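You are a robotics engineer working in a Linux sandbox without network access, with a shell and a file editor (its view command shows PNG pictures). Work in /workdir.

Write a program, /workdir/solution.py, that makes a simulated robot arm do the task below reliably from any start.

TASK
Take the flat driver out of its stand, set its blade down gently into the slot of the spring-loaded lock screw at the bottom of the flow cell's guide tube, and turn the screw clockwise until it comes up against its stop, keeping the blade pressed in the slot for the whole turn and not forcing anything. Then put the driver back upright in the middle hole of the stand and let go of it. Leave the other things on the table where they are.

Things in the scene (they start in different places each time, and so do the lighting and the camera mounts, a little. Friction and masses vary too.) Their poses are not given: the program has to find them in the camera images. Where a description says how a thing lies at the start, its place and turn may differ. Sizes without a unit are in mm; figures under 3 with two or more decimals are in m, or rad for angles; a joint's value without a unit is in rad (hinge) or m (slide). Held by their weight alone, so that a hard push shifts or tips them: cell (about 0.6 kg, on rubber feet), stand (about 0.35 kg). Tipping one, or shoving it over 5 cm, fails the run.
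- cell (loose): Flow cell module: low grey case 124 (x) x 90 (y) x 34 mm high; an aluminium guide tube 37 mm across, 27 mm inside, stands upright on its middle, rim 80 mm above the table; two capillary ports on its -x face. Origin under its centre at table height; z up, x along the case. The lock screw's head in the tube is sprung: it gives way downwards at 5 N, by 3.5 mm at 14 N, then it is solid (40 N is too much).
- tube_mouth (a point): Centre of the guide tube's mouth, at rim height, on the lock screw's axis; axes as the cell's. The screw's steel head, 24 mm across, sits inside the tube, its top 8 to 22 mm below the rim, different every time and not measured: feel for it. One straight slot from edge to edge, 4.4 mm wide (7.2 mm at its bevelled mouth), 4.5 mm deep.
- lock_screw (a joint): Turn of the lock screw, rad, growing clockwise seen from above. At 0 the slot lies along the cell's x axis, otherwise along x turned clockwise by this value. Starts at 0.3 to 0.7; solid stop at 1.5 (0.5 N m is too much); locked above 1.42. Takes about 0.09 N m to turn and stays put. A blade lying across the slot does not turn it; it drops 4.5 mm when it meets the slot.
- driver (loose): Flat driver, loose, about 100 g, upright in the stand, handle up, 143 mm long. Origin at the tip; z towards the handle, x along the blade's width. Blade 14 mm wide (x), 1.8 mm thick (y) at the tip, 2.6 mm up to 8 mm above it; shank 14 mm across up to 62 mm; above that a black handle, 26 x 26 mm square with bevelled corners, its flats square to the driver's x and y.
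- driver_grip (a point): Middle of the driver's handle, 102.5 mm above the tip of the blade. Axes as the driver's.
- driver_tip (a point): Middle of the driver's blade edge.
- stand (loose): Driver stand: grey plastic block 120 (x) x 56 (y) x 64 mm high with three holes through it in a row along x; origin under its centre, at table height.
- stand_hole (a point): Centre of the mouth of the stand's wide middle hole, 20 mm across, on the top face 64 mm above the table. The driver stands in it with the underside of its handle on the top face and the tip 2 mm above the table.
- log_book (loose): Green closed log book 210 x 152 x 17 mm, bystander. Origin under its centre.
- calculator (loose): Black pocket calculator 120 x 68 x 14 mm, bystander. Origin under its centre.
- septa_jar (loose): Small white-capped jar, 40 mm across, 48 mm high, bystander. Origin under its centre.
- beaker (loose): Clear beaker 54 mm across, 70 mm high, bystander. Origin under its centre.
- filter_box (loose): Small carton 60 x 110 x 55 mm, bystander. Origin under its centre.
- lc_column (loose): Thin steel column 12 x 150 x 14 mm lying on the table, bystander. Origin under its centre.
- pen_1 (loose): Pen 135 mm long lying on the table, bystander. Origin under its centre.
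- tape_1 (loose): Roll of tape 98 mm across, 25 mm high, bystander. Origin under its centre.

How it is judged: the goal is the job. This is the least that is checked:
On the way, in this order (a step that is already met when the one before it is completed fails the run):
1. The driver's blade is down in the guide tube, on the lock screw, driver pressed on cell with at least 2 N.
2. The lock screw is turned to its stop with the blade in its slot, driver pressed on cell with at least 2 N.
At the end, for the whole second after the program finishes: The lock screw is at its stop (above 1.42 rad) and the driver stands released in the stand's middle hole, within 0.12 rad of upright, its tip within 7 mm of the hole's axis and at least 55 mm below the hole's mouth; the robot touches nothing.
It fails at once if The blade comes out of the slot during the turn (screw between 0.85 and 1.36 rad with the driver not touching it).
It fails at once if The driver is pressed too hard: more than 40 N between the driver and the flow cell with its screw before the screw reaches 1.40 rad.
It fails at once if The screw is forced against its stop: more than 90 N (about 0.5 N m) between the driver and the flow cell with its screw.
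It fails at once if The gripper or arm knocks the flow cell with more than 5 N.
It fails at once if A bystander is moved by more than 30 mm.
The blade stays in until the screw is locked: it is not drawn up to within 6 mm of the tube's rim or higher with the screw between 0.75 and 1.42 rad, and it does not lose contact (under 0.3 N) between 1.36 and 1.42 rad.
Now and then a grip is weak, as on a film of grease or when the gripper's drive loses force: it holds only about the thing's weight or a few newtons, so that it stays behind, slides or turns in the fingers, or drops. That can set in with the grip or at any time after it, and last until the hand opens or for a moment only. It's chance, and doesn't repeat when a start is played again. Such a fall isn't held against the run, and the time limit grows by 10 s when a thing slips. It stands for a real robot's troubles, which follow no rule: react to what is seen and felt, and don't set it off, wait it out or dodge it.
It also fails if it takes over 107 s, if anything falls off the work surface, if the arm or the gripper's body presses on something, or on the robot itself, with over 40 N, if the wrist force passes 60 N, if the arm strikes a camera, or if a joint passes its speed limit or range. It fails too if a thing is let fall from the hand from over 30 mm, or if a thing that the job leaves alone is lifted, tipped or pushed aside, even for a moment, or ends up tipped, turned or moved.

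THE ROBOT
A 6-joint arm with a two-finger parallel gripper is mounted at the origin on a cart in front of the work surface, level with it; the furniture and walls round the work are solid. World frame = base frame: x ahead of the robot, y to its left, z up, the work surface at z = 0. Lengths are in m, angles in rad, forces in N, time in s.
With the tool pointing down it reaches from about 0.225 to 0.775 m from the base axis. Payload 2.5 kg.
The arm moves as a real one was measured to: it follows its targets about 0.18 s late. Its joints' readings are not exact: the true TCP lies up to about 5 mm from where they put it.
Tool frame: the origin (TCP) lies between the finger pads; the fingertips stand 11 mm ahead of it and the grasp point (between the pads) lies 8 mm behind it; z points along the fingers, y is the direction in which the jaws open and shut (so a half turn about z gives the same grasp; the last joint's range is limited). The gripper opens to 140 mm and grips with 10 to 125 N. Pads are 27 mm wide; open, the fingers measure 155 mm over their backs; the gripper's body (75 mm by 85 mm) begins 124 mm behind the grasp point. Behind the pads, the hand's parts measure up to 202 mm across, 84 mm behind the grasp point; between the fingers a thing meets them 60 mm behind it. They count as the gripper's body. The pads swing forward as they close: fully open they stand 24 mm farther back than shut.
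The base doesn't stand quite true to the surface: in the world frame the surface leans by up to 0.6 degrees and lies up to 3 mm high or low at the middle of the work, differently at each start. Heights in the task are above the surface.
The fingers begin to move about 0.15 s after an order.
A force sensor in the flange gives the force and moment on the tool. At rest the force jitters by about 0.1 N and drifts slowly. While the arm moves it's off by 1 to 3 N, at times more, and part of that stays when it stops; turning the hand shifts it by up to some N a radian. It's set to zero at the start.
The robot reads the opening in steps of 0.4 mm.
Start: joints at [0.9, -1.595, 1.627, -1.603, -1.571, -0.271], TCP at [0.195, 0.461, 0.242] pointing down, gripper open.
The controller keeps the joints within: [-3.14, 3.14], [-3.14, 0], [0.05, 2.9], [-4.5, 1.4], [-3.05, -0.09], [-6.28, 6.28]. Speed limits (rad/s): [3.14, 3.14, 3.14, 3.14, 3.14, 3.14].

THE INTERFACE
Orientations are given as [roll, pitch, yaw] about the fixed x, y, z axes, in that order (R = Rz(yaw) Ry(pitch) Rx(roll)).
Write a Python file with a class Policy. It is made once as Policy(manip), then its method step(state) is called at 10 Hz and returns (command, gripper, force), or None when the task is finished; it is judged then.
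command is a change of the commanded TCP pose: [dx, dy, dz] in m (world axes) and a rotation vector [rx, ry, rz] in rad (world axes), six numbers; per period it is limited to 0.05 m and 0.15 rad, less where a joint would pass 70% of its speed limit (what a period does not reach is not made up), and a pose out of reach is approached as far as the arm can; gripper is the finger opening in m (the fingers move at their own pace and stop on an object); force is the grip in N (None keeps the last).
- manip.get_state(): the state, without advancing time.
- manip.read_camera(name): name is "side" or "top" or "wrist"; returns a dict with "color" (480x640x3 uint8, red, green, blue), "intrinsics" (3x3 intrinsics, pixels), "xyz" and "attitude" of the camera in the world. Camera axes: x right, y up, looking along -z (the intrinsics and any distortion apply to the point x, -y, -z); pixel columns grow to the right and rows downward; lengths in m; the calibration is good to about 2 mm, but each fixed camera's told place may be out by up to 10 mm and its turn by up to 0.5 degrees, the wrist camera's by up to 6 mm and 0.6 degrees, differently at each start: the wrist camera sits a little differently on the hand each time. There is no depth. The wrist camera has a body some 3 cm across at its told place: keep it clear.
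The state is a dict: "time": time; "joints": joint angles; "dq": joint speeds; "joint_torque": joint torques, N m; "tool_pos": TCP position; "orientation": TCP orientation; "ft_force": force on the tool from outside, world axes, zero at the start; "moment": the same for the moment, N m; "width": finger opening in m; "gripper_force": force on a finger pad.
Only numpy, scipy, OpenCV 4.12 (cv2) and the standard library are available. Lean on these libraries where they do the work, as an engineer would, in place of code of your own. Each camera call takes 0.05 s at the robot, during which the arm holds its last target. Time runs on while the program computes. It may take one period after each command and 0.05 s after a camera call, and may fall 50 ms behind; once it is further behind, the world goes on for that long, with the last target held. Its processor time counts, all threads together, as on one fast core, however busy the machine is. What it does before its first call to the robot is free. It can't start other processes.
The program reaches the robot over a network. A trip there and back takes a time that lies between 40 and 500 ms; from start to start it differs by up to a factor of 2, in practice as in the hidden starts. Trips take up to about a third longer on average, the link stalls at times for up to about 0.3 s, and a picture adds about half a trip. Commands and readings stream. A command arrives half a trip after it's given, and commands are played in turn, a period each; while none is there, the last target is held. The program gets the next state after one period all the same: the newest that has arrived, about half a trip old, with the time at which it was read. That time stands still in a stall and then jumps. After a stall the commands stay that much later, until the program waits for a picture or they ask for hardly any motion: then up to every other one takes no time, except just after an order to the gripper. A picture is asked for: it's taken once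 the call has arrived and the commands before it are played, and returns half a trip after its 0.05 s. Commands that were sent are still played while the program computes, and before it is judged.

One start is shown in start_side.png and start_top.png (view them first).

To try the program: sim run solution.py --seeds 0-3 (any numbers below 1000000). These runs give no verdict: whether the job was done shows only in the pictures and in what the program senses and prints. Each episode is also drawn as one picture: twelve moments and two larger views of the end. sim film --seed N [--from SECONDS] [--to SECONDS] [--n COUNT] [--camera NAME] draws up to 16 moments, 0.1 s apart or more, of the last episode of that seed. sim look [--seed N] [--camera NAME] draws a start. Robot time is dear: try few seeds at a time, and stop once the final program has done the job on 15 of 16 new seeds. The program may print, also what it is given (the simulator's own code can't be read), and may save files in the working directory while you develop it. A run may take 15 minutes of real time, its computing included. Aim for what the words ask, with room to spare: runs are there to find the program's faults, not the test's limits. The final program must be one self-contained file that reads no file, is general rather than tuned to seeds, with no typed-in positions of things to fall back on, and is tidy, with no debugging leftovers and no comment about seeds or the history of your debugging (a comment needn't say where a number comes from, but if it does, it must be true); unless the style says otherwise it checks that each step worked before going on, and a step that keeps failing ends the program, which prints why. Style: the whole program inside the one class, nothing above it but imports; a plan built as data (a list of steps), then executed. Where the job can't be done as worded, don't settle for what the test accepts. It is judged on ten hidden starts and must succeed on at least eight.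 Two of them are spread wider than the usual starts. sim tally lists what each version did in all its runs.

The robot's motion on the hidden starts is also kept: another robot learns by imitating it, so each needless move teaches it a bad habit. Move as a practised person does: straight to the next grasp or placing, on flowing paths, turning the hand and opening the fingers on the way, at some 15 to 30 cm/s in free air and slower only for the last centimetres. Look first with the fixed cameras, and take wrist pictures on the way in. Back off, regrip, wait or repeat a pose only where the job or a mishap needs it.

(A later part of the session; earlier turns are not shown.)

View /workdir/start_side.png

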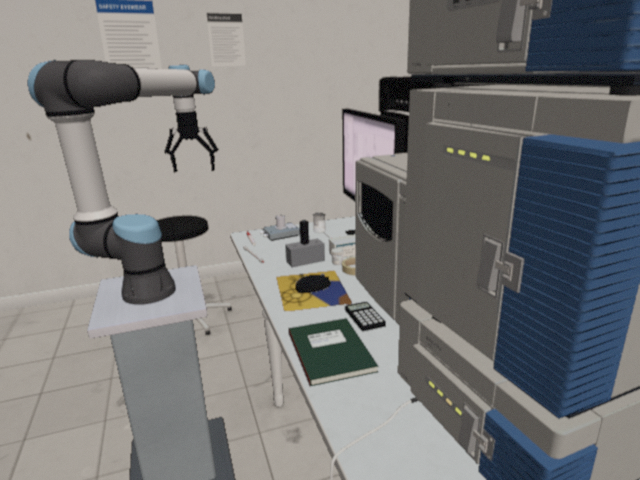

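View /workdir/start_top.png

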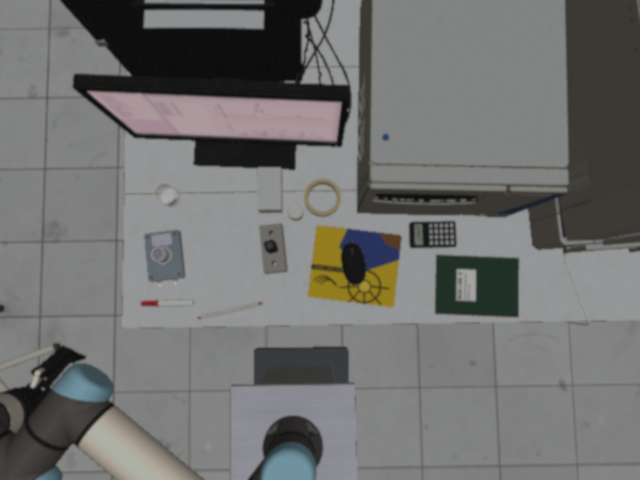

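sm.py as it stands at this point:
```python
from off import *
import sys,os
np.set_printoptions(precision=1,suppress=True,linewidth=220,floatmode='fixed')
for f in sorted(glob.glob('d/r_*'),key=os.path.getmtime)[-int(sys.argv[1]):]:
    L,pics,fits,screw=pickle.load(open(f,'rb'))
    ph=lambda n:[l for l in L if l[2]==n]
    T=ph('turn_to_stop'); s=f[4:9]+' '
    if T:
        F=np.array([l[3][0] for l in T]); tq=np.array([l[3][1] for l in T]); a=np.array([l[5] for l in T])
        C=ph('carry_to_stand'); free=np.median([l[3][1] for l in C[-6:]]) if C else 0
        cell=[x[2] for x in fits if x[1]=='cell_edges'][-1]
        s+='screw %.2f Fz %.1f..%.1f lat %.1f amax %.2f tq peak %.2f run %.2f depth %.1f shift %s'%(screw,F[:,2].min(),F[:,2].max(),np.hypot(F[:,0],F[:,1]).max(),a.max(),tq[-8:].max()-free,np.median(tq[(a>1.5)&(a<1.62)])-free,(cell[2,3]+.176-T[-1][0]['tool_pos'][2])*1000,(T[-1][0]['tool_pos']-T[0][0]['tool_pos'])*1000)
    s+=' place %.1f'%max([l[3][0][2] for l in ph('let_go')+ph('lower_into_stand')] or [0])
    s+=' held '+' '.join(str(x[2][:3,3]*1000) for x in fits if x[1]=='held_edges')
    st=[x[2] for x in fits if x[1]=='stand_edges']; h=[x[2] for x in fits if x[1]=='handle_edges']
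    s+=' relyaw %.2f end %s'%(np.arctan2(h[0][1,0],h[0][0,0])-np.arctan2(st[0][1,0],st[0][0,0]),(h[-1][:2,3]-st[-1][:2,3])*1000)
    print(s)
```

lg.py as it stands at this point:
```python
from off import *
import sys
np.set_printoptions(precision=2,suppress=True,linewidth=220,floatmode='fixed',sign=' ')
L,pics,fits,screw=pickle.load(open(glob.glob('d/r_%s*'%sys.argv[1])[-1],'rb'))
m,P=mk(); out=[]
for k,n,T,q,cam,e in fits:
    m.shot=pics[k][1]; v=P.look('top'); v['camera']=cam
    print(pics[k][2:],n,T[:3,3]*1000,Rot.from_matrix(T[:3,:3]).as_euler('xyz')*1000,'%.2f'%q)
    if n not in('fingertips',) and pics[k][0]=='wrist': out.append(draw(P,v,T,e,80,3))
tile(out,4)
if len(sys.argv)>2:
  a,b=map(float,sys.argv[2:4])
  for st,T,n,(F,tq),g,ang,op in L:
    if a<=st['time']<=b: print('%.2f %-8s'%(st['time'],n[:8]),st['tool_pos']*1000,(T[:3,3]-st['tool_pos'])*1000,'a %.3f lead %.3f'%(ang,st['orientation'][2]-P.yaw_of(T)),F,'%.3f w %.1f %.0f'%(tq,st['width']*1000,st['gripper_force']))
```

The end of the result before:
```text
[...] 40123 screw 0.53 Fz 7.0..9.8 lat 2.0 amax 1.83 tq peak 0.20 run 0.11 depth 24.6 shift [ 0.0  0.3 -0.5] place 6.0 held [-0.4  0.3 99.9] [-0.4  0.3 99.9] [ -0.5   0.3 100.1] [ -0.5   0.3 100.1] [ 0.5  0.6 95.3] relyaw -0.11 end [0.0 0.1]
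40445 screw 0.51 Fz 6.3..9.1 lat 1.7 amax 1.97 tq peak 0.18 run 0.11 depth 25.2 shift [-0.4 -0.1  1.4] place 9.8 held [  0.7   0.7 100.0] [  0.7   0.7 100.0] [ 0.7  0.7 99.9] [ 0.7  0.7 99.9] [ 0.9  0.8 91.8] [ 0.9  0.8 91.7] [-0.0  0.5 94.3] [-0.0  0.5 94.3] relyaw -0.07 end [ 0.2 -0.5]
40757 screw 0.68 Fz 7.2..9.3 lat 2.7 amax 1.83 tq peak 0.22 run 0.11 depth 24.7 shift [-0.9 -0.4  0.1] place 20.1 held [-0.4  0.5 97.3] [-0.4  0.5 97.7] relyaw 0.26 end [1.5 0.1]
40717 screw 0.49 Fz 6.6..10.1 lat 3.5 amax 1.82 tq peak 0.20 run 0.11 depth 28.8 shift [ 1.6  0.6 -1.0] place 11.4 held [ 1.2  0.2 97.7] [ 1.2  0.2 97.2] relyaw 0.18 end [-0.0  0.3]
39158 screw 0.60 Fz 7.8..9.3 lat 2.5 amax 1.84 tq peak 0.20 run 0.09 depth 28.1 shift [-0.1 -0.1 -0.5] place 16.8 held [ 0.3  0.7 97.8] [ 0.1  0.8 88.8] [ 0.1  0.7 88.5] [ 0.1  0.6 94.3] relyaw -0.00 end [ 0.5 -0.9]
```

```bash
cd /workdir; cat >> sm.py <<'E'
    g=[l for l in L if l[2]=='grasp_driver'][-1]; c=[l for l in L if l[2] in('lower_into_stand','let_go') and l[3][0][2]>2.5]
    print('      grasp z %.1f contact z %.1f'%(g[1][2,3]*1000,c[0][0]['tool_pos'][2]*1000 if c else 0),'stand z',[round(float(x[2,3])*1000,1) for x in st],'cell z %.1f'%(cell[2,3]*1000) if T else '')
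E
python3 sm.py 6 | grep -v screw; python3 lg.py 40445 10.5 18; python3 lg.py 39158 3.9 6.2 | grep ' w '; python3 lg.py 39158 14 21 | grep ' w ';  python3 lg.py 40757 18.3 21 | grep ' w '
```

```text
      grasp z 99.2 contact z 99.3 stand z [1.2, 0.1] cell z 0.9
      grasp z 98.9 contact z 92.3 stand z [1.0, -1.7] cell z 0.6
      grasp z 94.4 contact z 90.9 stand z [-3.6, -5.2] cell z -2.2
      grasp z 98.9 contact z 99.0 stand z [1.0, 0.4] cell z 1.3
      grasp z 98.0 contact z 98.4 stand z [-0.1, -0.8] cell z 2.2
      grasp z 95.7 contact z 92.8 stand z [-1.2, -2.3, -2.7] cell z 1.2
(0.0, 'survey') loaded_stand_edges [464.81  68.98  -0.00] [-0.00 -0.00 18.03] 0.72
(0.0, 'survey') case_edges [ 445.56  212.22    0.00] [  -0.00    0.00 -332.17] 0.94
(0.0, 'survey') fingertips [ 0.14  1.33 -2.81] [-0.50 -1.18 -3.15] 1.00
(2.6917, 'reach_for_driver') stand_edges [462.92  81.80  -3.65] [ 0.12 -0.01 16.16] 0.77
(2.6917, 'reach_for_driver') handle_edges [462.02  80.91  -1.61] [  0.35  -0.04 -58.04] 0.89
(5.9833, 'carry_to_cell') held_edges [  0.66   0.72  99.99] [-3140.92    16.84     0.29] 0.94
(5.9833, 'carry_to_cell') held_edges [  0.66   0.72  99.99] [-3140.92    16.84     0.29] 0.94
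(5.9833, 'carry_to_cell') cell_edges [442.83 225.02  -2.22] [   3.18    0.58 -333.25] 0.90
(11.4333, 'regrip_in_tube') held_edges [  0.67   0.67  99.90] [-3140.89    16.62     0.40] 0.96
(11.4333, 'regrip_in_tube') held_edges [  0.67   0.67  99.90] [-3140.89    16.62     0.40] 0.96
(13.925, 'regrip_in_tube') held_edges [  0.92   0.79  91.76] [-3141.00    15.33    -0.21] 0.96
(13.925, 'regrip_in_tube') held_edges [  0.93   0.78  91.67] [-3141.00    15.10    -0.25] 0.96
(20.825, 'carry_to_stand') held_edges [-0.04  0.54 94.26] [-3140.97    -1.37   -10.59] 0.66
(20.825, 'carry_to_stand') held_edges [-0.04  0.54 94.26] [-3140.97    -1.37   -10.59] 0.66
(20.825, 'carry_to_stand') stand_edges [463.59  81.63  -5.25] [ 1.49 -0.05 20.13] 0.92
(26.3917, 'let_go') handle_edges [463.81  81.15  -3.39] [    0.15     0.24 -1989.02] 0.99
10.53 seat_bla [ 443.91  224.41  155.65] [ 0.10  0.07 -2.48] a 0.513 lead -0.000 [-1.43 -1.25  1.01] 0.012 w 25.0 49
10.63 seat_bla [ 443.87  224.35  154.92] [ 0.07  0.07 -2.45] a 0.513 lead -0.000 [-1.98 -1.75  0.93] 0.015 w 25.0 49
10.73 seat_bla [ 443.81  224.30  154.20] [ 0.05  0.06 -2.43] a 0.513 lead -0.000 [-2.48 -2.19  1.14] 0.016 w 25.0 49
10.83 seat_bla [ 443.88  224.25  153.72] [-0.16  0.01 -2.08] a 0.513 lead -0.000 [-3.71 -2.58  5.85] 0.017 w 25.0 49
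10.93 seat_bla [ 443.89  224.22  153.13] [-0.31 -0.04 -1.55] a 0.513 lead -0.000 [-3.90 -2.61  7.35] 0.017 w 25.0 50
11.03 seat_bla [ 443.88  224.19  152.58] [-0.44 -0.10 -1.01] a 0.513 lead -0.000 [-3.95 -2.63  8.30] 0.028 w 25.0 50
11.13 seat_bla [ 443.82  224.14  152.23] [-0.52 -0.14 -0.64] a 0.513 lead -0.000 [-3.78 -2.41  8.95] 0.017 w 25.0 50
11.23 seat_bla [ 443.78  224.10  152.12] [-0.59 -0.16 -0.49] a 0.513 lead -0.000 [-3.41 -2.04  9.26] 0.025 w 25.0 50
11.33 seat_bla [ 443.69  224.05  152.08] [-0.61 -0.16 -0.43] a 0.513 lead -0.000 [-2.98 -1.71  9.02] 0.012 w 25.0 50
11.43 regrip_i [ 443.61  224.02  152.09] [-0.60 -0.17 -0.42] a 0.513 lead 0.000 [-2.49 -1.41  8.98] 0.017 w 25.0 50
11.93 regrip_i [ 443.43  223.90  152.22] [-0.43 -0.05 -0.54] a 0.513 lead -0.000 [-1.43 -0.70  8.47] 0.006 w 25.0 50
12.03 regrip_i [ 443.41  223.90  152.21] [-0.40 -0.05 -0.53] a 0.513 lead 0.000 [-1.38 -0.67  8.57] 0.011 w 25.0 50
12.12 regrip_i [ 443.18  223.88  151.95] [-0.79  0.10 -2.21] a 0.513 lead 0.000 [-0.13 -0.05  0.58] 0.006 w 31.6 0
12.22 regrip_i [ 443.03  223.86  151.70] [-1.25  0.26 -3.91] a 0.513 lead -0.000 [-0.08 -0.02  0.88] 0.014 w 32.0 0
12.32 regrip_i [ 442.99  223.87  151.56] [-1.22  0.24 -3.78] a 0.513 lead -0.000 [-0.02 -0.08  0.79] 0.004 w 32.0 0
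12.43 regrip_i [ 442.73  223.90  150.58] [-0.95  0.22 -2.79] a 0.513 lead -0.000 [-0.09 -0.05  1.31] 0.014 w 32.0 0
12.53 regrip_i [ 442.20  224.02  149.10] [-0.42  0.09 -1.31] a 0.512 lead 0.000 [-0.13  0.08  1.01] 0.001 w 32.0 0
12.62 regrip_i [ 441.89  224.10  148.25] [-0.12  0.02 -0.46] a 0.512 lead 0.000 [-0.15  0.04  0.63] 0.003 w 32.0 0
12.72 regrip_i [ 441.81  224.11  147.94] [-0.03  0.00 -0.15] a 0.512 lead 0.000 [-0.17  0.03  0.87] 0.004 w 32.0 0
12.82 seat_bla [ 441.82  224.10  147.88] [-0.04  0.01 -0.32] a 0.512 lead 0.000 [-0.35  0.11  3.94] 0.005 w 25.4 49
12.93 seat_bla [ 441.85  224.11  147.93] [-0.08  0.00 -0.66] a 0.512 lead 0.000 [-0.70 -0.18  2.69] 0.006 w 25.4 49
13.03 seat_bla [ 441.86  224.11  147.91] [-0.11  0.01 -0.91] a 0.513 lead -0.000 [-0.79 -0.21  3.15] 0.009 w 25.4 49
13.12 seat_bla [ 441.87  224.10  147.84] [-0.16  0.01 -1.03] a 0.513 lead -0.000 [-1.25 -0.38  4.69] -0.003 w 25.4 49
13.22 seat_bla [ 441.90  224.10  147.69] [-0.22  0.01 -1.04] a 0.512 lead -0.000 [-1.42 -0.46  5.36] -0.005 w 25.4 50
13.32 seat_bla [ 441.90  224.11  147.47] [-0.27 -0.00 -0.97] a 0.513 lead -0.000 [-1.48 -0.52  5.61] 0.005 w 25.4 50
13.43 seat_bla [ 441.88  224.11  147.27] [-0.30 -0.01 -0.89] a 0.512 lead 0.000 [-1.56 -0.55  6.07] 0.001 w 25.4 50
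13.53 turn_to_ [ 441.86  224.11  147.13] [-0.37 -0.02 -0.96] a 0.513 lead 0.025 [-1.55 -0.56  6.28] 0.002 w 25.4 50
13.62 turn_to_ [ 441.85  224.12  147.00] [-0.41 -0.03 -0.93] a 0.512 lead 0.075 [-1.53 -0.57  6.53] -0.017 w 25.4 50
13.72 turn_to_ [ 441.83  224.12  146.87] [-0.42 -0.04 -0.89] a 0.514 lead 0.143 [-1.44 -0.52  6.73] 0.008 w 25.4 50
13.82 turn_to_ [ 441.86  224.15  146.76] [-0.46 -0.07 -0.87] a 0.529 lead 0.199 [-0.18  0.00  6.66] 0.016 w 25.4 51
13.93 regrip_i [ 441.68  224.14  146.43] [-0.28 -0.07 -0.54] a 0.563 lead 0.164 [ 0.27  0.32  2.17] 0.013 w 25.7 11
14.43 regrip_i [ 441.70  224.21  146.12] [-0.30 -0.13 -0.23] a 0.725 lead 0.002 [ 0.80  0.85  4.76] 0.076 w 25.4 53
14.53 regrip_i [ 441.71  224.21  146.20] [-0.31 -0.13 -0.32] a 0.726 lead 0.001 [ 0.75  0.93  3.80] 0.077 w 25.4 53
14.62 regrip_i [ 441.51  224.11  146.04] [-0.22 -0.63  2.02] a 0.727 lead 0.000 [-0.25  0.02  0.56] 0.007 w 31.6 0
14.72 regrip_i [ 441.40  224.08  145.89] [-0.23 -1.19  4.33] a 0.727 lead 0.000 [-0.18  0.05  0.64] 0.002 w 32.0 0
14.82 regrip_i [ 441.36  223.99  145.99] [-0.18 -1.10  4.22] a 0.727 lead -0.000 [-0.19  0.02  0.70] 0.006 w 32.0 0
14.93 regrip_i [ 441.31  223.72  147.08] [-0.14 -0.83  3.14] a 0.727 lead 0.000 [-0.15  0.03  0.58] 0.009 w 32.0 0
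15.03 regrip_i [ 441.28  223.28  148.75] [-0.10 -0.39  1.47] a 0.728 lead -0.000 [-0.22  0.00  0.24] 0.005 w 32.0 0
15.12 regrip_i [ 441.25  223.04  149.71] [-0.07 -0.15  0.51] a 0.727 lead -0.000 [-0.18  0.03  0.55] 0.003 w 32.0 0
15.22 regrip_i [ 441.21  222.94  150.04] [-0.03 -0.05  0.18] a 0.727 lead -0.000 [-0.17  0.02  0.95] 0.006 w 32.0 0
15.32 seat_bla [ 441.35  223.01  150.28] [-0.17 -0.07 -0.34] a 0.727 lead 0.000 [ 0.21  1.55  2.99] 0.015 w 26.5 49
15.43 seat_bla [ 441.33  223.04  150.34] [-0.14 -0.07 -1.10] a 0.727 lead 0.000 [ 0.75  1.32  1.55] 0.006 w 26.5 49
15.53 seat_bla [ 441.34  223.04  150.33] [-0.13 -0.03 -1.79] a 0.727 lead 0.000 [ 0.68  1.32  1.78] 0.021 w 26.5 49
15.62 seat_bla [ 441.36  223.08  150.24] [-0.16 -0.04 -1.91] a 0.727 lead 0.000 [-0.03  1.07  4.23] 0.018 w 26.5 49
15.72 seat_bla [ 441.40  223.13  149.92] [-0.21 -0.07 -1.76] a 0.727 lead 0.000 [-0.60  0.94  5.20] 0.019 w 26.5 49
15.82 seat_bla [ 441.44  223.15  149.42] [-0.26 -0.08 -1.34] a 0.727 lead 0.000 [-0.92  0.82  6.87] 0.017 w 26.5 49
15.93 turn_to_ [ 441.46  223.17  149.06] [-0.36 -0.07 -1.06] a 0.727 lead 0.025 [-1.24  0.74  7.65] 0.013 w 26.5 49
16.02 turn_to_ [ 441.49  223.20  148.84] [-0.42 -0.09 -0.87] a 0.727 lead 0.075 [-1.32  0.64  7.88] 0.011 w 26.5 49
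16.12 turn_to_ [ 441.48  223.23  148.70] [-0.45 -0.11 -0.74] a 0.729 lead 0.143 [-1.39  0.62  8.32] 0.024 w 26.5 49
16.23 turn_to_ [ 441.50  223.25  148.64] [-0.48 -0.12 -0.67] a 0.744 lead 0.199 [-0.64  0.67  8.66] 0.024 w 26.5 49
16.32 turn_to_ [ 441.54  223.27  148.62] [-0.52 -0.13 -0.68] a 0.778 lead 0.234 [-0.19  0.75  8.01] 0.044 w 26.5 49
16.43 turn_to_ [ 441.55  223.27  148.62] [-0.53 -0.12 -0.70] a 0.832 lead 0.250 [ 0.03  0.77  8.10] 0.064 w 26.5 50
16.52 turn_to_ [ 441.53  223.31  148.61] [-0.51 -0.13 -0.72] a 0.896 lead 0.256 [ 0.08  0.84  7.94] 0.118 w 26.5 50
16.62 turn_to_ [ 441.50  223.33  148.59] [-0.48 -0.13 -0.69] a 0.964 lead 0.258 [-0.04  0.86  8.64] 0.106 w 26.5 50
16.73 turn_to_ [ 441.49  223.35  148.57] [-0.47 -0.13 -0.67] a 1.033 lead 0.259 [-0.17  0.92  8.67] 0.113 w 26.5 50
16.82 turn_to_ [ 441.49  223.37  148.56] [-0.47 -0.13 -0.68] a 1.103 lead 0.259 [-0.31  1.02  7.89] 0.116 w 26.5 50
16.93 turn_to_ [ 441.47  223.41  148.55] [-0.45 -0.14 -0.67] a 1.173 lead 0.260 [-0.38  1.16  8.57] 0.114 w 26.5 50
17.02 turn_to_ [ 441.46  223.44  148.54] [-0.44 -0.13 -0.65] a 1.243 lead 0.260 [-0.47  1.20  8.62] 0.125 w 26.5 50
17.12 turn_to_ [ 441.46  223.47  148.53] [-0.45 -0.13 -0.65] a 1.313 lead 0.260 [-0.58  1.33  8.37] 0.124 w 26.5 50
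17.23 turn_to_ [ 441.44  223.51  148.52] [-0.44 -0.13 -0.64] a 1.383 lead 0.240 [-0.58  1.39  8.50] 0.121 w 26.5 50
17.32 turn_to_ [ 441.43  223.55  148.51] [-0.44 -0.12 -0.63] a 1.453 lead 0.205 [-0.68  1.47  8.51] 0.114 w 26.5 50
17.43 turn_to_ [ 441.43  223.59  148.51] [-0.45 -0.13 -0.63] a 1.521 lead 0.161 [-0.71  1.54  8.49] 0.122 w 26.5 50
17.52 turn_to_ [ 441.43  223.63  148.52] [-0.46 -0.11 -0.68] a 1.580 lead 0.120 [-0.64  1.61  7.74] 0.127 w 26.5 50
17.62 turn_to_ [ 441.42  223.67  148.52] [-0.46 -0.11 -0.68] a 1.626 lead 0.093 [-0.64  1.58  8.44] 0.123 w 26.5 50
17.73 turn_to_ [ 441.41  223.71  148.52] [-0.46 -0.10 -0.66] a 1.659 lead 0.077 [-0.57  1.53  8.86] 0.114 w 26.5 50
17.82 turn_to_ [ 441.40  223.75  148.49] [-0.45 -0.09 -0.66] a 1.684 lead 0.071 [-0.54  1.42  8.02] 0.116 w 26.5 50
17.93 turn_to_ [ 441.41  223.78  148.49] [-0.46 -0.09 -0.64] a 1.704 lead 0.068 [-0.48  1.27  8.95] 0.111 w 26.5 50
3.90 grasp_dr [ 454.99  123.63  139.60] [  0.36   0.75 -42.79] a -0.365 lead -0.000 [ 0.57 -0.02 -0.71] -0.053 w 60.1 0
4.00 grasp_dr [ 455.36  124.07  125.78] [ -0.01   0.31 -28.97] a -0.365 lead -0.000 [ 0.57 -0.16 -0.15] -0.048 w 60.1 0
4.10 grasp_dr [ 455.38  124.26  113.38] [ -0.04   0.12 -16.57] a -0.365 lead -0.000 [ 0.49 -0.03  0.44] -0.049 w 60.1 0
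4.20 grasp_dr [ 455.29  124.34  104.45] [ 0.05  0.04 -7.64] a -0.365 lead -0.000 [ 0.49 -0.12 -0.18] -0.045 w 60.1 0
4.30 grasp_dr [ 455.28  124.36   99.67] [ 0.07  0.02 -2.86] a -0.365 lead -0.000 [ 0.48 -0.06  0.33] -0.044 w 60.1 0
4.40 grasp_dr [ 455.28  124.37   97.74] [ 0.06  0.01 -0.93] a -0.365 lead -0.000 [ 0.51 -0.03  0.97] -0.056 w 60.1 0
4.50 grasp_dr [ 455.32  124.37   97.11] [ 0.02  0.01 -0.30] a -0.365 lead -0.000 [ 0.51  0.04  0.72] -0.073 w 60.1 0
4.60 grasp_dr [ 455.34  124.39   96.91] [ 0.00 -0.01 -0.10] a -0.365 lead -0.000 [ 0.54 -0.03  0.94] -0.060 w 44.1 0
4.70 carry_to [ 455.51  124.37   97.01] [-0.17  0.01  2.56] a -0.365 lead 0.009 [ 0.93  0.45  3.58] -0.065 w 25.0 49
4.80 carry_to [ 455.52  124.38   97.00] [-0.17  0.00 10.60] a -0.365 lead 0.033 [ 0.59  0.11  2.79] -0.061 w 25.0 49
4.90 carry_to [ 455.51  124.38   96.98] [-0.16  0.00 24.07] a -0.365 lead 0.071 [ 0.72  0.05  2.70] -0.058 w 25.0 50
5.00 carry_to [ 455.28  124.38   97.19] [  0.06   0.00  42.69] a -0.363 lead 0.120 [ 0.48  0.01  0.03] -0.056 w 25.7 6
5.10 carry_to [ 455.19  124.38   99.53] [  0.16   0.01  64.57] a -0.356 lead 0.171 [ 0.59 -0.03 -1.28] -0.071 w 25.7 5
5.20 carry_to [ 455.20  124.37  105.85] [  0.14   0.01  85.90] a -0.336 lead 0.219 [ 0.52  0.02 -1.05] -0.049 w 25.7 4
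5.30 carry_to [ 455.32  124.38  117.04] [   0.03    1.41  102.30] a -0.304 lead 0.259 [ 0.68 -0.10 -2.54] -0.066 w 25.7 3
5.40 carry_to [ 455.54  124.37  133.46] [ -0.10  19.03 105.28] a -0.261 lead 0.290 [ 0.62 -0.09 -2.27] -0.064 w 25.7 5
5.50 reach_fo [ 455.92  124.33  154.99] [-1.14 17.34 82.00] a -0.207 lead 0.214 [ 0.88 -0.59  2.76] -0.065 w 19.9 4
5.60 reach_fo [ 456.24  124.57  180.22] [-3.34 12.23 51.22] a -0.144 lead 0.096 [ 0.70 -0.29 -1.00] -0.087 w 0.0 0
5.70 reach_fo [ 456.51  127.76  205.93] [-6.16  2.37 15.03] a -0.075 lead -0.050 [ 0.81 -0.90 -0.09] -0.105 w 0.0 0
5.80 reach_fo [ 456.45  135.98  225.49] [ -8.16 -11.20 -19.97] a -0.019 lead -0.191 [ 0.76 -0.09  1.87] -0.080 w 0.0 0
5.90 reach_fo [ 455.36  139.10  232.48] [ -7.76 -16.10 -39.51] a -0.009 lead -0.277 [ 0.80  0.03  0.72] -0.119 w 16.0 0
6.00 reach_fo [ 453.68  137.11  230.90] [ -6.17 -14.35 -45.54] a -0.042 lead -0.301 [ 0.74  0.09  1.08] -0.114 w 41.0 0
6.10 reach_fo [ 451.69  132.43  223.28] [ -4.18  -9.67 -40.47] a -0.102 lead -0.263 [ 0.57 -0.10  1.15] -0.067 w 59.7 0
6.20 grasp_dr [ 449.75  127.69  211.35] [ -1.74  -4.87 -30.98] a -0.175 lead -0.176 [ 0.58 -0.20  0.31] -0.090 w 60.1 0
14.02 seat_bla [ 472.86  335.61  157.75] [ 0.04  0.04 -3.08] a 0.599 lead -0.000 [ 0.01  0.06  0.66] -0.009 w 25.4 34
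14.12 seat_bla [ 472.86  335.62  157.05] [ 0.04  0.03 -3.09] a 0.599 lead -0.000 [-0.07 -0.01  0.51] 0.004 w 25.4 34
14.22 seat_bla [ 472.85  335.63  156.36] [ 0.05  0.03 -3.09] a 0.599 lead -0.000 [-0.02  0.03  0.40] -0.006 w 25.4 34
14.32 seat_bla [ 472.85  335.62  155.59] [ 0.05  0.03 -3.03] a 0.599 lead -0.000 [-0.16 -0.15 -0.01] 0.005 w 25.4 34
14.43 seat_bla [ 472.83  335.58  154.88] [ 0.07  0.06 -3.01] a 0.599 lead -0.000 [-0.56 -0.51  0.40] 0.001 w 25.4 34
14.53 seat_bla [ 472.79  335.55  154.18] [ 0.08  0.08 -3.02] a 0.599 lead -0.000 [-0.99 -0.91  1.65] 0.002 w 25.4 34
14.62 seat_bla [ 472.97  335.58  153.77] [-0.14  0.01 -2.80] a 0.599 lead -0.000 [-1.36 -1.39  4.44] 0.003 w 25.4 34
14.72 seat_bla [ 472.97  335.57  153.12] [-0.18 -0.02 -2.33] a 0.599 lead -0.000 [-1.38 -1.39  4.97] 0.008 w 25.4 34
14.82 seat_bla [ 472.97  335.58  152.49] [-0.22 -0.07 -1.88] a 0.599 lead -0.000 [-1.40 -1.37  4.92] 0.017 w 25.4 34
14.93 seat_bla [ 472.94  335.55  151.80] [-0.23 -0.08 -1.36] a 0.599 lead -0.000 [-1.31 -1.27  5.18] 0.008 w 25.4 34
15.03 seat_bla [ 472.93  335.53  151.41] [-0.25 -0.08 -1.13] a 0.599 lead -0.000 [-1.23 -1.18  5.40] 0.019 w 25.4 34
15.12 seat_bla [ 472.92  335.49  151.17] [-0.27 -0.08 -1.06] a 0.599 lead -0.000 [-1.20 -1.11  4.98] 0.022 w 25.4 34
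15.22 seat_bla [ 472.89  335.48  150.99] [-0.27 -0.09 -1.04] a 0.599 lead -0.000 [-1.09 -1.01  5.33] 0.021 w 25.4 34
15.32 seat_bla [ 472.85  335.45  150.81] [-0.26 -0.08 -1.04] a 0.599 lead -0.000 [-1.02 -0.93  4.76] 0.019 w 25.4 34
15.43 seat_bla [ 472.82  335.43  150.64] [-0.25 -0.07 -1.07] a 0.599 lead -0.000 [-0.93 -0.84  4.57] 0.021 w 25.4 34
15.53 seat_bla [ 472.80  335.41  150.48] [-0.24 -0.07 -1.10] a 0.599 lead -0.000 [-0.85 -0.80  4.65] 0.015 w 25.4 34
15.62 seat_bla [ 472.78  335.39  150.32] [-0.23 -0.07 -1.12] a 0.599 lead -0.000 [-0.80 -0.74  4.89] 0.012 w 25.4 34
15.72 seat_bla [ 472.75  335.38  150.15] [-0.22 -0.07 -1.14] a 0.599 lead -0.000 [-0.73 -0.71  4.70] 0.019 w 25.4 34
15.82 seat_bla [ 472.73  335.37  149.95] [-0.21 -0.07 -1.14] a 0.599 lead -0.000 [-0.65 -0.60  4.74] 0.013 w 25.4 34
15.93 seat_bla [ 472.73  335.35  149.78] [-0.22 -0.06 -1.13] a 0.599 lead -0.000 [-0.65 -0.54  5.02] 0.015 w 25.4 34
16.02 seat_bla [ 472.71  335.34  149.60] [-0.21 -0.05 -1.15] a 0.599 lead -0.000 [-0.61 -0.55  4.65] 0.019 w 25.4 34
16.12 seat_bla [ 472.70  335.33  149.40] [-0.21 -0.05 -1.13] a 0.599 lead -0.000 [-0.59 -0.52  4.95] 0.018 w 25.4 34
16.22 seat_bla [ 472.69  335.32  149.24] [-0.20 -0.04 -1.17] a 0.599 lead -0.000 [-0.51 -0.49  4.44] 0.009 w 25.4 34
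16.32 seat_bla [ 472.69  335.32  149.06] [-0.20 -0.04 -1.19] a 0.599 lead -0.000 [-0.49 -0.52  4.42] 0.005 w 25.4 34
16.43 seat_bla [ 472.68  335.32  148.86] [-0.20 -0.05 -1.20] a 0.599 lead -0.000 [-0.45 -0.56  4.35] -0.002 w 25.4 34
16.52 seat_bla [ 472.67  335.32  148.66] [-0.18 -0.06 -1.20] a 0.599 lead -0.000 [-0.39 -0.56  4.68] -0.018 w 25.4 34
16.62 seat_bla [ 472.67  335.31  148.47] [-0.19 -0.04 -1.19] a 0.599 lead -0.000 [-0.35 -0.44  4.76] -0.008 w 25.4 34
16.73 seat_bla [ 472.66  335.31  148.28] [-0.18 -0.05 -1.19] a 0.599 lead -0.000 [-0.37 -0.40  4.65] 0.004 w 25.4 34
16.82 seat_bla [ 472.66  335.30  148.07] [-0.18 -0.04 -1.16] a 0.599 lead -0.000 [-0.48 -0.42  4.94] 0.004 w 25.4 34
16.93 seat_bla [ 472.66  335.30  147.88] [-0.18 -0.03 -1.14] a 0.599 lead -0.000 [-0.42 -0.42  5.15] -0.002 w 25.4 34
17.02 seat_bla [ 472.66  335.29  147.69] [-0.18 -0.03 -1.11] a 0.599 lead -0.000 [-0.42 -0.45  5.12] 0.002 w 25.4 34
17.12 seat_bla [ 472.66  335.29  147.49] [-0.18 -0.03 -1.07] a 0.599 lead -0.000 [-0.48 -0.43  5.37] 0.010 w 25.4 34
17.23 seat_bla [ 472.65  335.30  147.32] [-0.18 -0.04 -1.07] a 0.599 lead -0.000 [-0.44 -0.41  4.99] 0.002 w 25.7 34
17.32 seat_bla [ 472.65  335.29  147.15] [-0.18 -0.03 -1.09] a 0.599 lead -0.000 [-0.50 -0.41  4.81] 0.002 w 25.7 34
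17.43 seat_bla [ 472.65  335.28  146.95] [-0.19 -0.02 -1.08] a 0.599 lead -0.000 [-0.48 -0.42  4.69] 0.006 w 25.7 34
17.52 seat_bla [ 472.65  335.29  146.81] [-0.18 -0.03 -1.14] a 0.599 lead -0.000 [-0.44 -0.48  4.60] -0.001 w 25.7 34
17.62 seat_bla [ 472.65  335.29  146.63] [-0.18 -0.04 -1.18] a 0.599 lead -0.000 [-0.47 -0.48  4.15] 0.012 w 25.7 34
17.73 seat_bla [ 472.63  335.29  146.44] [-0.17 -0.04 -1.19] a 0.599 lead -0.000 [-0.45 -0.45  4.52] 0.010 w 25.7 34
17.82 seat_bla [ 472.65  335.29  146.28] [-0.19 -0.05 -1.23] a 0.599 lead -0.000 [-0.49 -0.54  4.34] 0.012 w 25.7 34
17.93 seat_bla [ 472.64  335.29  146.08] [-0.18 -0.05 -1.25] a 0.599 lead -0.000 [-0.45 -0.48  4.13] -0.010 w 25.7 34
18.02 seat_bla [ 472.64  335.27  145.86] [-0.18 -0.03 -1.25] a 0.599 lead -0.000 [-0.43 -0.54  4.25] -0.011 w 25.7 34
18.12 seat_bla [ 472.62  335.28  145.65] [-0.17 -0.06 -1.26] a 0.599 lead -0.000 [-0.43 -0.53  4.16] -0.008 w 25.7 34
18.23 seat_bla [ 472.64  335.27  145.47] [-0.19 -0.04 -1.28] a 0.599 lead -0.000 [-0.48 -0.52  4.41] 0.015 w 25.7 34
18.32 seat_bla [ 472.63  335.27  145.25] [-0.18 -0.05 -1.27] a 0.599 lead -0.000 [-0.42 -0.47  4.15] -0.001 w 25.7 34
18.43 seat_bla [ 472.63  335.26  145.03] [-0.19 -0.04 -1.25] a 0.599 lead -0.000 [-0.44 -0.44  4.62] -0.004 w 25.7 34
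18.52 seat_bla [ 472.63  335.26  144.81] [-0.18 -0.04 -1.23] a 0.599 lead -0.000 [-0.41 -0.46  4.45] 0.000 w 25.7 34
18.62 regrip_i [ 472.62  335.25  144.60] [-0.17 -0.03 -1.23] a 0.598 lead -0.000 [-0.40 -0.40  4.33] 0.004 w 25.7 34
19.25 regrip_i [ 472.62  335.26  143.91] [-0.17 -0.04 -0.54] a 0.598 lead -0.000 [-0.43 -0.42  4.72] -0.002 w 25.7 34
19.35 regrip_i [ 472.64  335.25  143.92] [-0.19 -0.03 -0.55] a 0.598 lead -0.000 [-0.42 -0.40  4.88] -0.004 w 25.7 34
19.45 regrip_i [ 472.63  335.25  143.88] [-0.18 -0.03 -0.50] a 0.598 lead -0.000 [-0.41 -0.43  5.09] 0.002 w 25.7 34
19.55 regrip_i [ 472.47  335.21  143.54] [-0.12 -0.13  1.50] a 0.598 lead -0.000 [-0.03 -0.04  1.28] -0.005 w 32.0 0
19.65 regrip_i [ 472.45  335.21  143.41] [-0.34 -0.47  5.76] a 0.598 lead -0.000 [ 0.01  0.00  1.34] -0.017 w 32.0 0
19.75 regrip_i [ 472.45  335.20  143.38] [-0.43 -0.60  7.46] a 0.598 lead -0.000 [ 0.04 -0.00  1.78] -0.013 w 32.0 0
19.85 regrip_i [ 472.38  335.16  143.58] [-0.36 -0.56  7.26] a 0.598 lead -0.000 [-0.01  0.01  1.03] -0.014 w 32.0 0
19.95 regrip_i [ 472.31  335.05  144.93] [-0.29 -0.45  5.91] a 0.598 lead -0.000 [-0.03 -0.05  0.53] -0.006 w 32.0 0
20.05 regrip_i [ 472.21  334.87  147.55] [-0.19 -0.27  3.30] a 0.598 lead -0.000 [-0.09 -0.12  0.62] -0.002 w 32.0 0
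20.15 regrip_i [ 472.15  334.72  149.58] [-0.13 -0.12  1.27] a 0.599 lead -0.000 [-0.05  0.04  0.81] -0.001 w 32.0 0
20.25 regrip_i [ 472.08  334.64  150.42] [-0.06 -0.04  0.42] a 0.599 lead -0.000 [-0.07 -0.06  0.78] 0.008 w 32.0 0
20.35 regrip_i [ 472.06  334.62  150.70] [-0.04 -0.02  0.14] a 0.599 lead -0.000 [-0.11 -0.10  0.52] 0.010 w 32.0 0
20.45 regrip_i [ 472.04  334.59  150.79] [-0.02  0.01  0.05] a 0.599 lead -0.000 [-0.09 -0.09  0.58] -0.004 w 32.0 0
20.55 seat_bla [ 472.08  334.60  150.93] [-0.06  0.00 -0.79] a 0.599 lead -0.000 [-0.40 -0.50  1.81] -0.004 w 25.4 49
20.64 seat_bla [ 472.07  334.60  150.93] [-0.05  0.00 -1.49] a 0.599 lead -0.000 [-0.29 -0.42  1.69] -0.011 w 25.4 49
20.75 seat_bla [ 472.08  334.58  150.95] [-0.06  0.01 -2.20] a 0.599 lead -0.000 [-0.25 -0.39  1.47] -0.002 w 25.4 49
20.84 seat_bla [ 472.08  334.59  150.87] [-0.06  0.00 -2.42] a 0.599 lead -0.000 [-0.54 -0.59  2.64] -0.001 w 25.4 49
20.95 seat_bla [ 472.14  334.60  150.61] [-0.16 -0.04 -2.33] a 0.599 lead -0.000 [-1.28 -1.04  5.03] -0.003 w 25.4 50
18.37 lower_in [ 470.84  124.84  128.67] [ -0.05   0.00 -27.81] a 1.650 lead 0.000 [ 0.09  0.12 -0.04] 0.020 w 25.0 49
18.47 lower_in [ 470.78  124.84  119.60] [  0.01   0.01 -18.74] a 1.650 lead -0.000 [ 0.04  0.11 -0.09] 0.033 w 25.0 49
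18.57 lower_in [ 470.71  124.85  112.23] [  0.07  -0.01 -11.38] a 1.650 lead 0.000 [ 0.11  0.13 -0.47] 0.029 w 25.0 49
18.67 lower_in [ 470.67  124.85  106.71] [ 0.12 -0.01 -5.86] a 1.650 lead 0.000 [ 0.07  0.13 -0.27] 0.031 w 25.0 49
18.77 lower_in [ 470.67  124.85  103.27] [ 0.12 -0.01 -2.42] a 1.650 lead 0.000 [ 0.10  0.09 -0.59] 0.023 w 25.0 49
18.87 lower_in [ 470.65  124.84  101.61] [ 0.14  0.00 -1.15] a 1.650 lead 0.000 [ 0.09  0.05 -0.56] 0.030 w 25.0 49
18.97 lower_in [ 470.67  124.84  101.05] [ 0.11 -0.00 -0.99] a 1.650 lead 0.000 [ 0.09  0.13  0.09] 0.022 w 25.0 49
19.06 lower_in [ 470.68  124.86  100.85] [ 0.11 -0.02 -1.20] a 1.650 lead 0.000 [ 0.08  0.13 -0.02] 0.024 w 25.0 49
19.17 lower_in [ 470.70  124.85  100.78] [ 0.09 -0.01 -1.53] a 1.650 lead 0.000 [ 0.10  0.15  0.21] 0.021 w 25.0 49
19.27 lower_in [ 470.70  124.85  100.61] [ 0.09 -0.01 -1.76] a 1.650 lead 0.000 [ 0.12  0.15  0.10] 0.010 w 25.0 49
19.37 lower_in [ 470.70  124.85  100.30] [ 0.08 -0.01 -1.84] a 1.650 lead 0.000 [ 0.07  0.14  0.03] 0.012 w 25.0 49
19.47 lower_in [ 470.68  124.85   99.91] [ 0.10 -0.01 -1.85] a 1.650 lead 0.000 [ 0.09  0.13  0.25] 0.025 w 25.0 49
19.56 lower_in [ 470.69  124.85   99.55] [ 0.09 -0.01 -1.90] a 1.650 lead 0.000 [ 0.09  0.13  0.19] 0.021 w 25.0 49
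19.67 lower_in [ 470.71  124.84   99.14] [ 0.08 -0.00 -1.89] a 1.650 lead 0.000 [-0.33  0.06  2.20] 0.015 w 25.0 49
19.77 let_go   [ 470.79  124.83   98.97] [-0.01  0.01  0.30] a 1.650 lead 0.000 [-2.88 -0.12  7.79] 0.028 w 25.0 50
19.86 let_go   [ 470.94  124.83   98.87] [-0.15  0.01  0.40] a 1.650 lead 0.000 [-3.71 -0.13 11.77] 0.015 w 25.0 50
19.96 let_go   [ 471.12  124.83   98.75] [-0.33  0.01  0.52] a 1.650 lead 0.000 [-4.87 -0.19 16.77] 0.006 w 25.0 51
20.07 let_go   [ 471.29  124.82   98.69] [-0.50  0.02  0.58] a 1.650 lead 0.000 [-6.03 -0.26 20.14] -0.016 w 25.0 51
20.17 let_go   [ 471.10  124.86   98.81] [-0.31 -0.01  0.46] a 1.650 lead 0.000 [ 0.17 -0.02  1.30] 0.006 w 29.2 0
20.27 let_go   [ 470.80  124.85   98.91] [-0.01 -0.00  2.71] a 1.650 lead 0.000 [ 0.06  0.19  1.75] 0.010 w 53.8 0
20.37 let_go   [ 470.81  124.85   99.14] [-0.02 -0.01  9.51] a 1.650 lead 0.000 [ 0.10  0.12  1.53] 0.019 w 60.1 0
20.47 let_go   [ 470.79  124.84   99.22] [-0.00  0.00 21.14] a 1.650 lead 0.000 [ 0.08  0.17  1.86] 0.016 w 60.1 0
20.57 let_go   [ 470.76  124.85   99.28] [ 0.02 -0.01 37.49] a 1.650 lead 0.000 [ 0.07  0.15  1.43] 0.020 w 60.1 0
20.67 let_go   [ 470.71  124.85  100.24] [ 0.08 -0.01 52.93] a 1.650 lead 0.000 [ 0.11  0.12  0.83] 0.020 w 60.1 0
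20.77 let_go   [ 470.66  124.84  103.87] [ 0.12 -0.00 61.02] a 1.650 lead 0.000 [ 0.15  0.13  0.46] 0.015 w 60.1 0
20.87 let_go   [ 470.70  124.85  111.45] [ 0.09 -0.01 60.47] a 1.650 lead 0.000 [ 0.17  0.02  0.43] 0.041 w 60.1 0
20.97 let_go   [ 470.86  124.84  123.41] [-0.07 -0.00 50.86] a 1.650 lead 0.000 [ 0.10  0.06  0.71] 0.032 w 60.1 0
```

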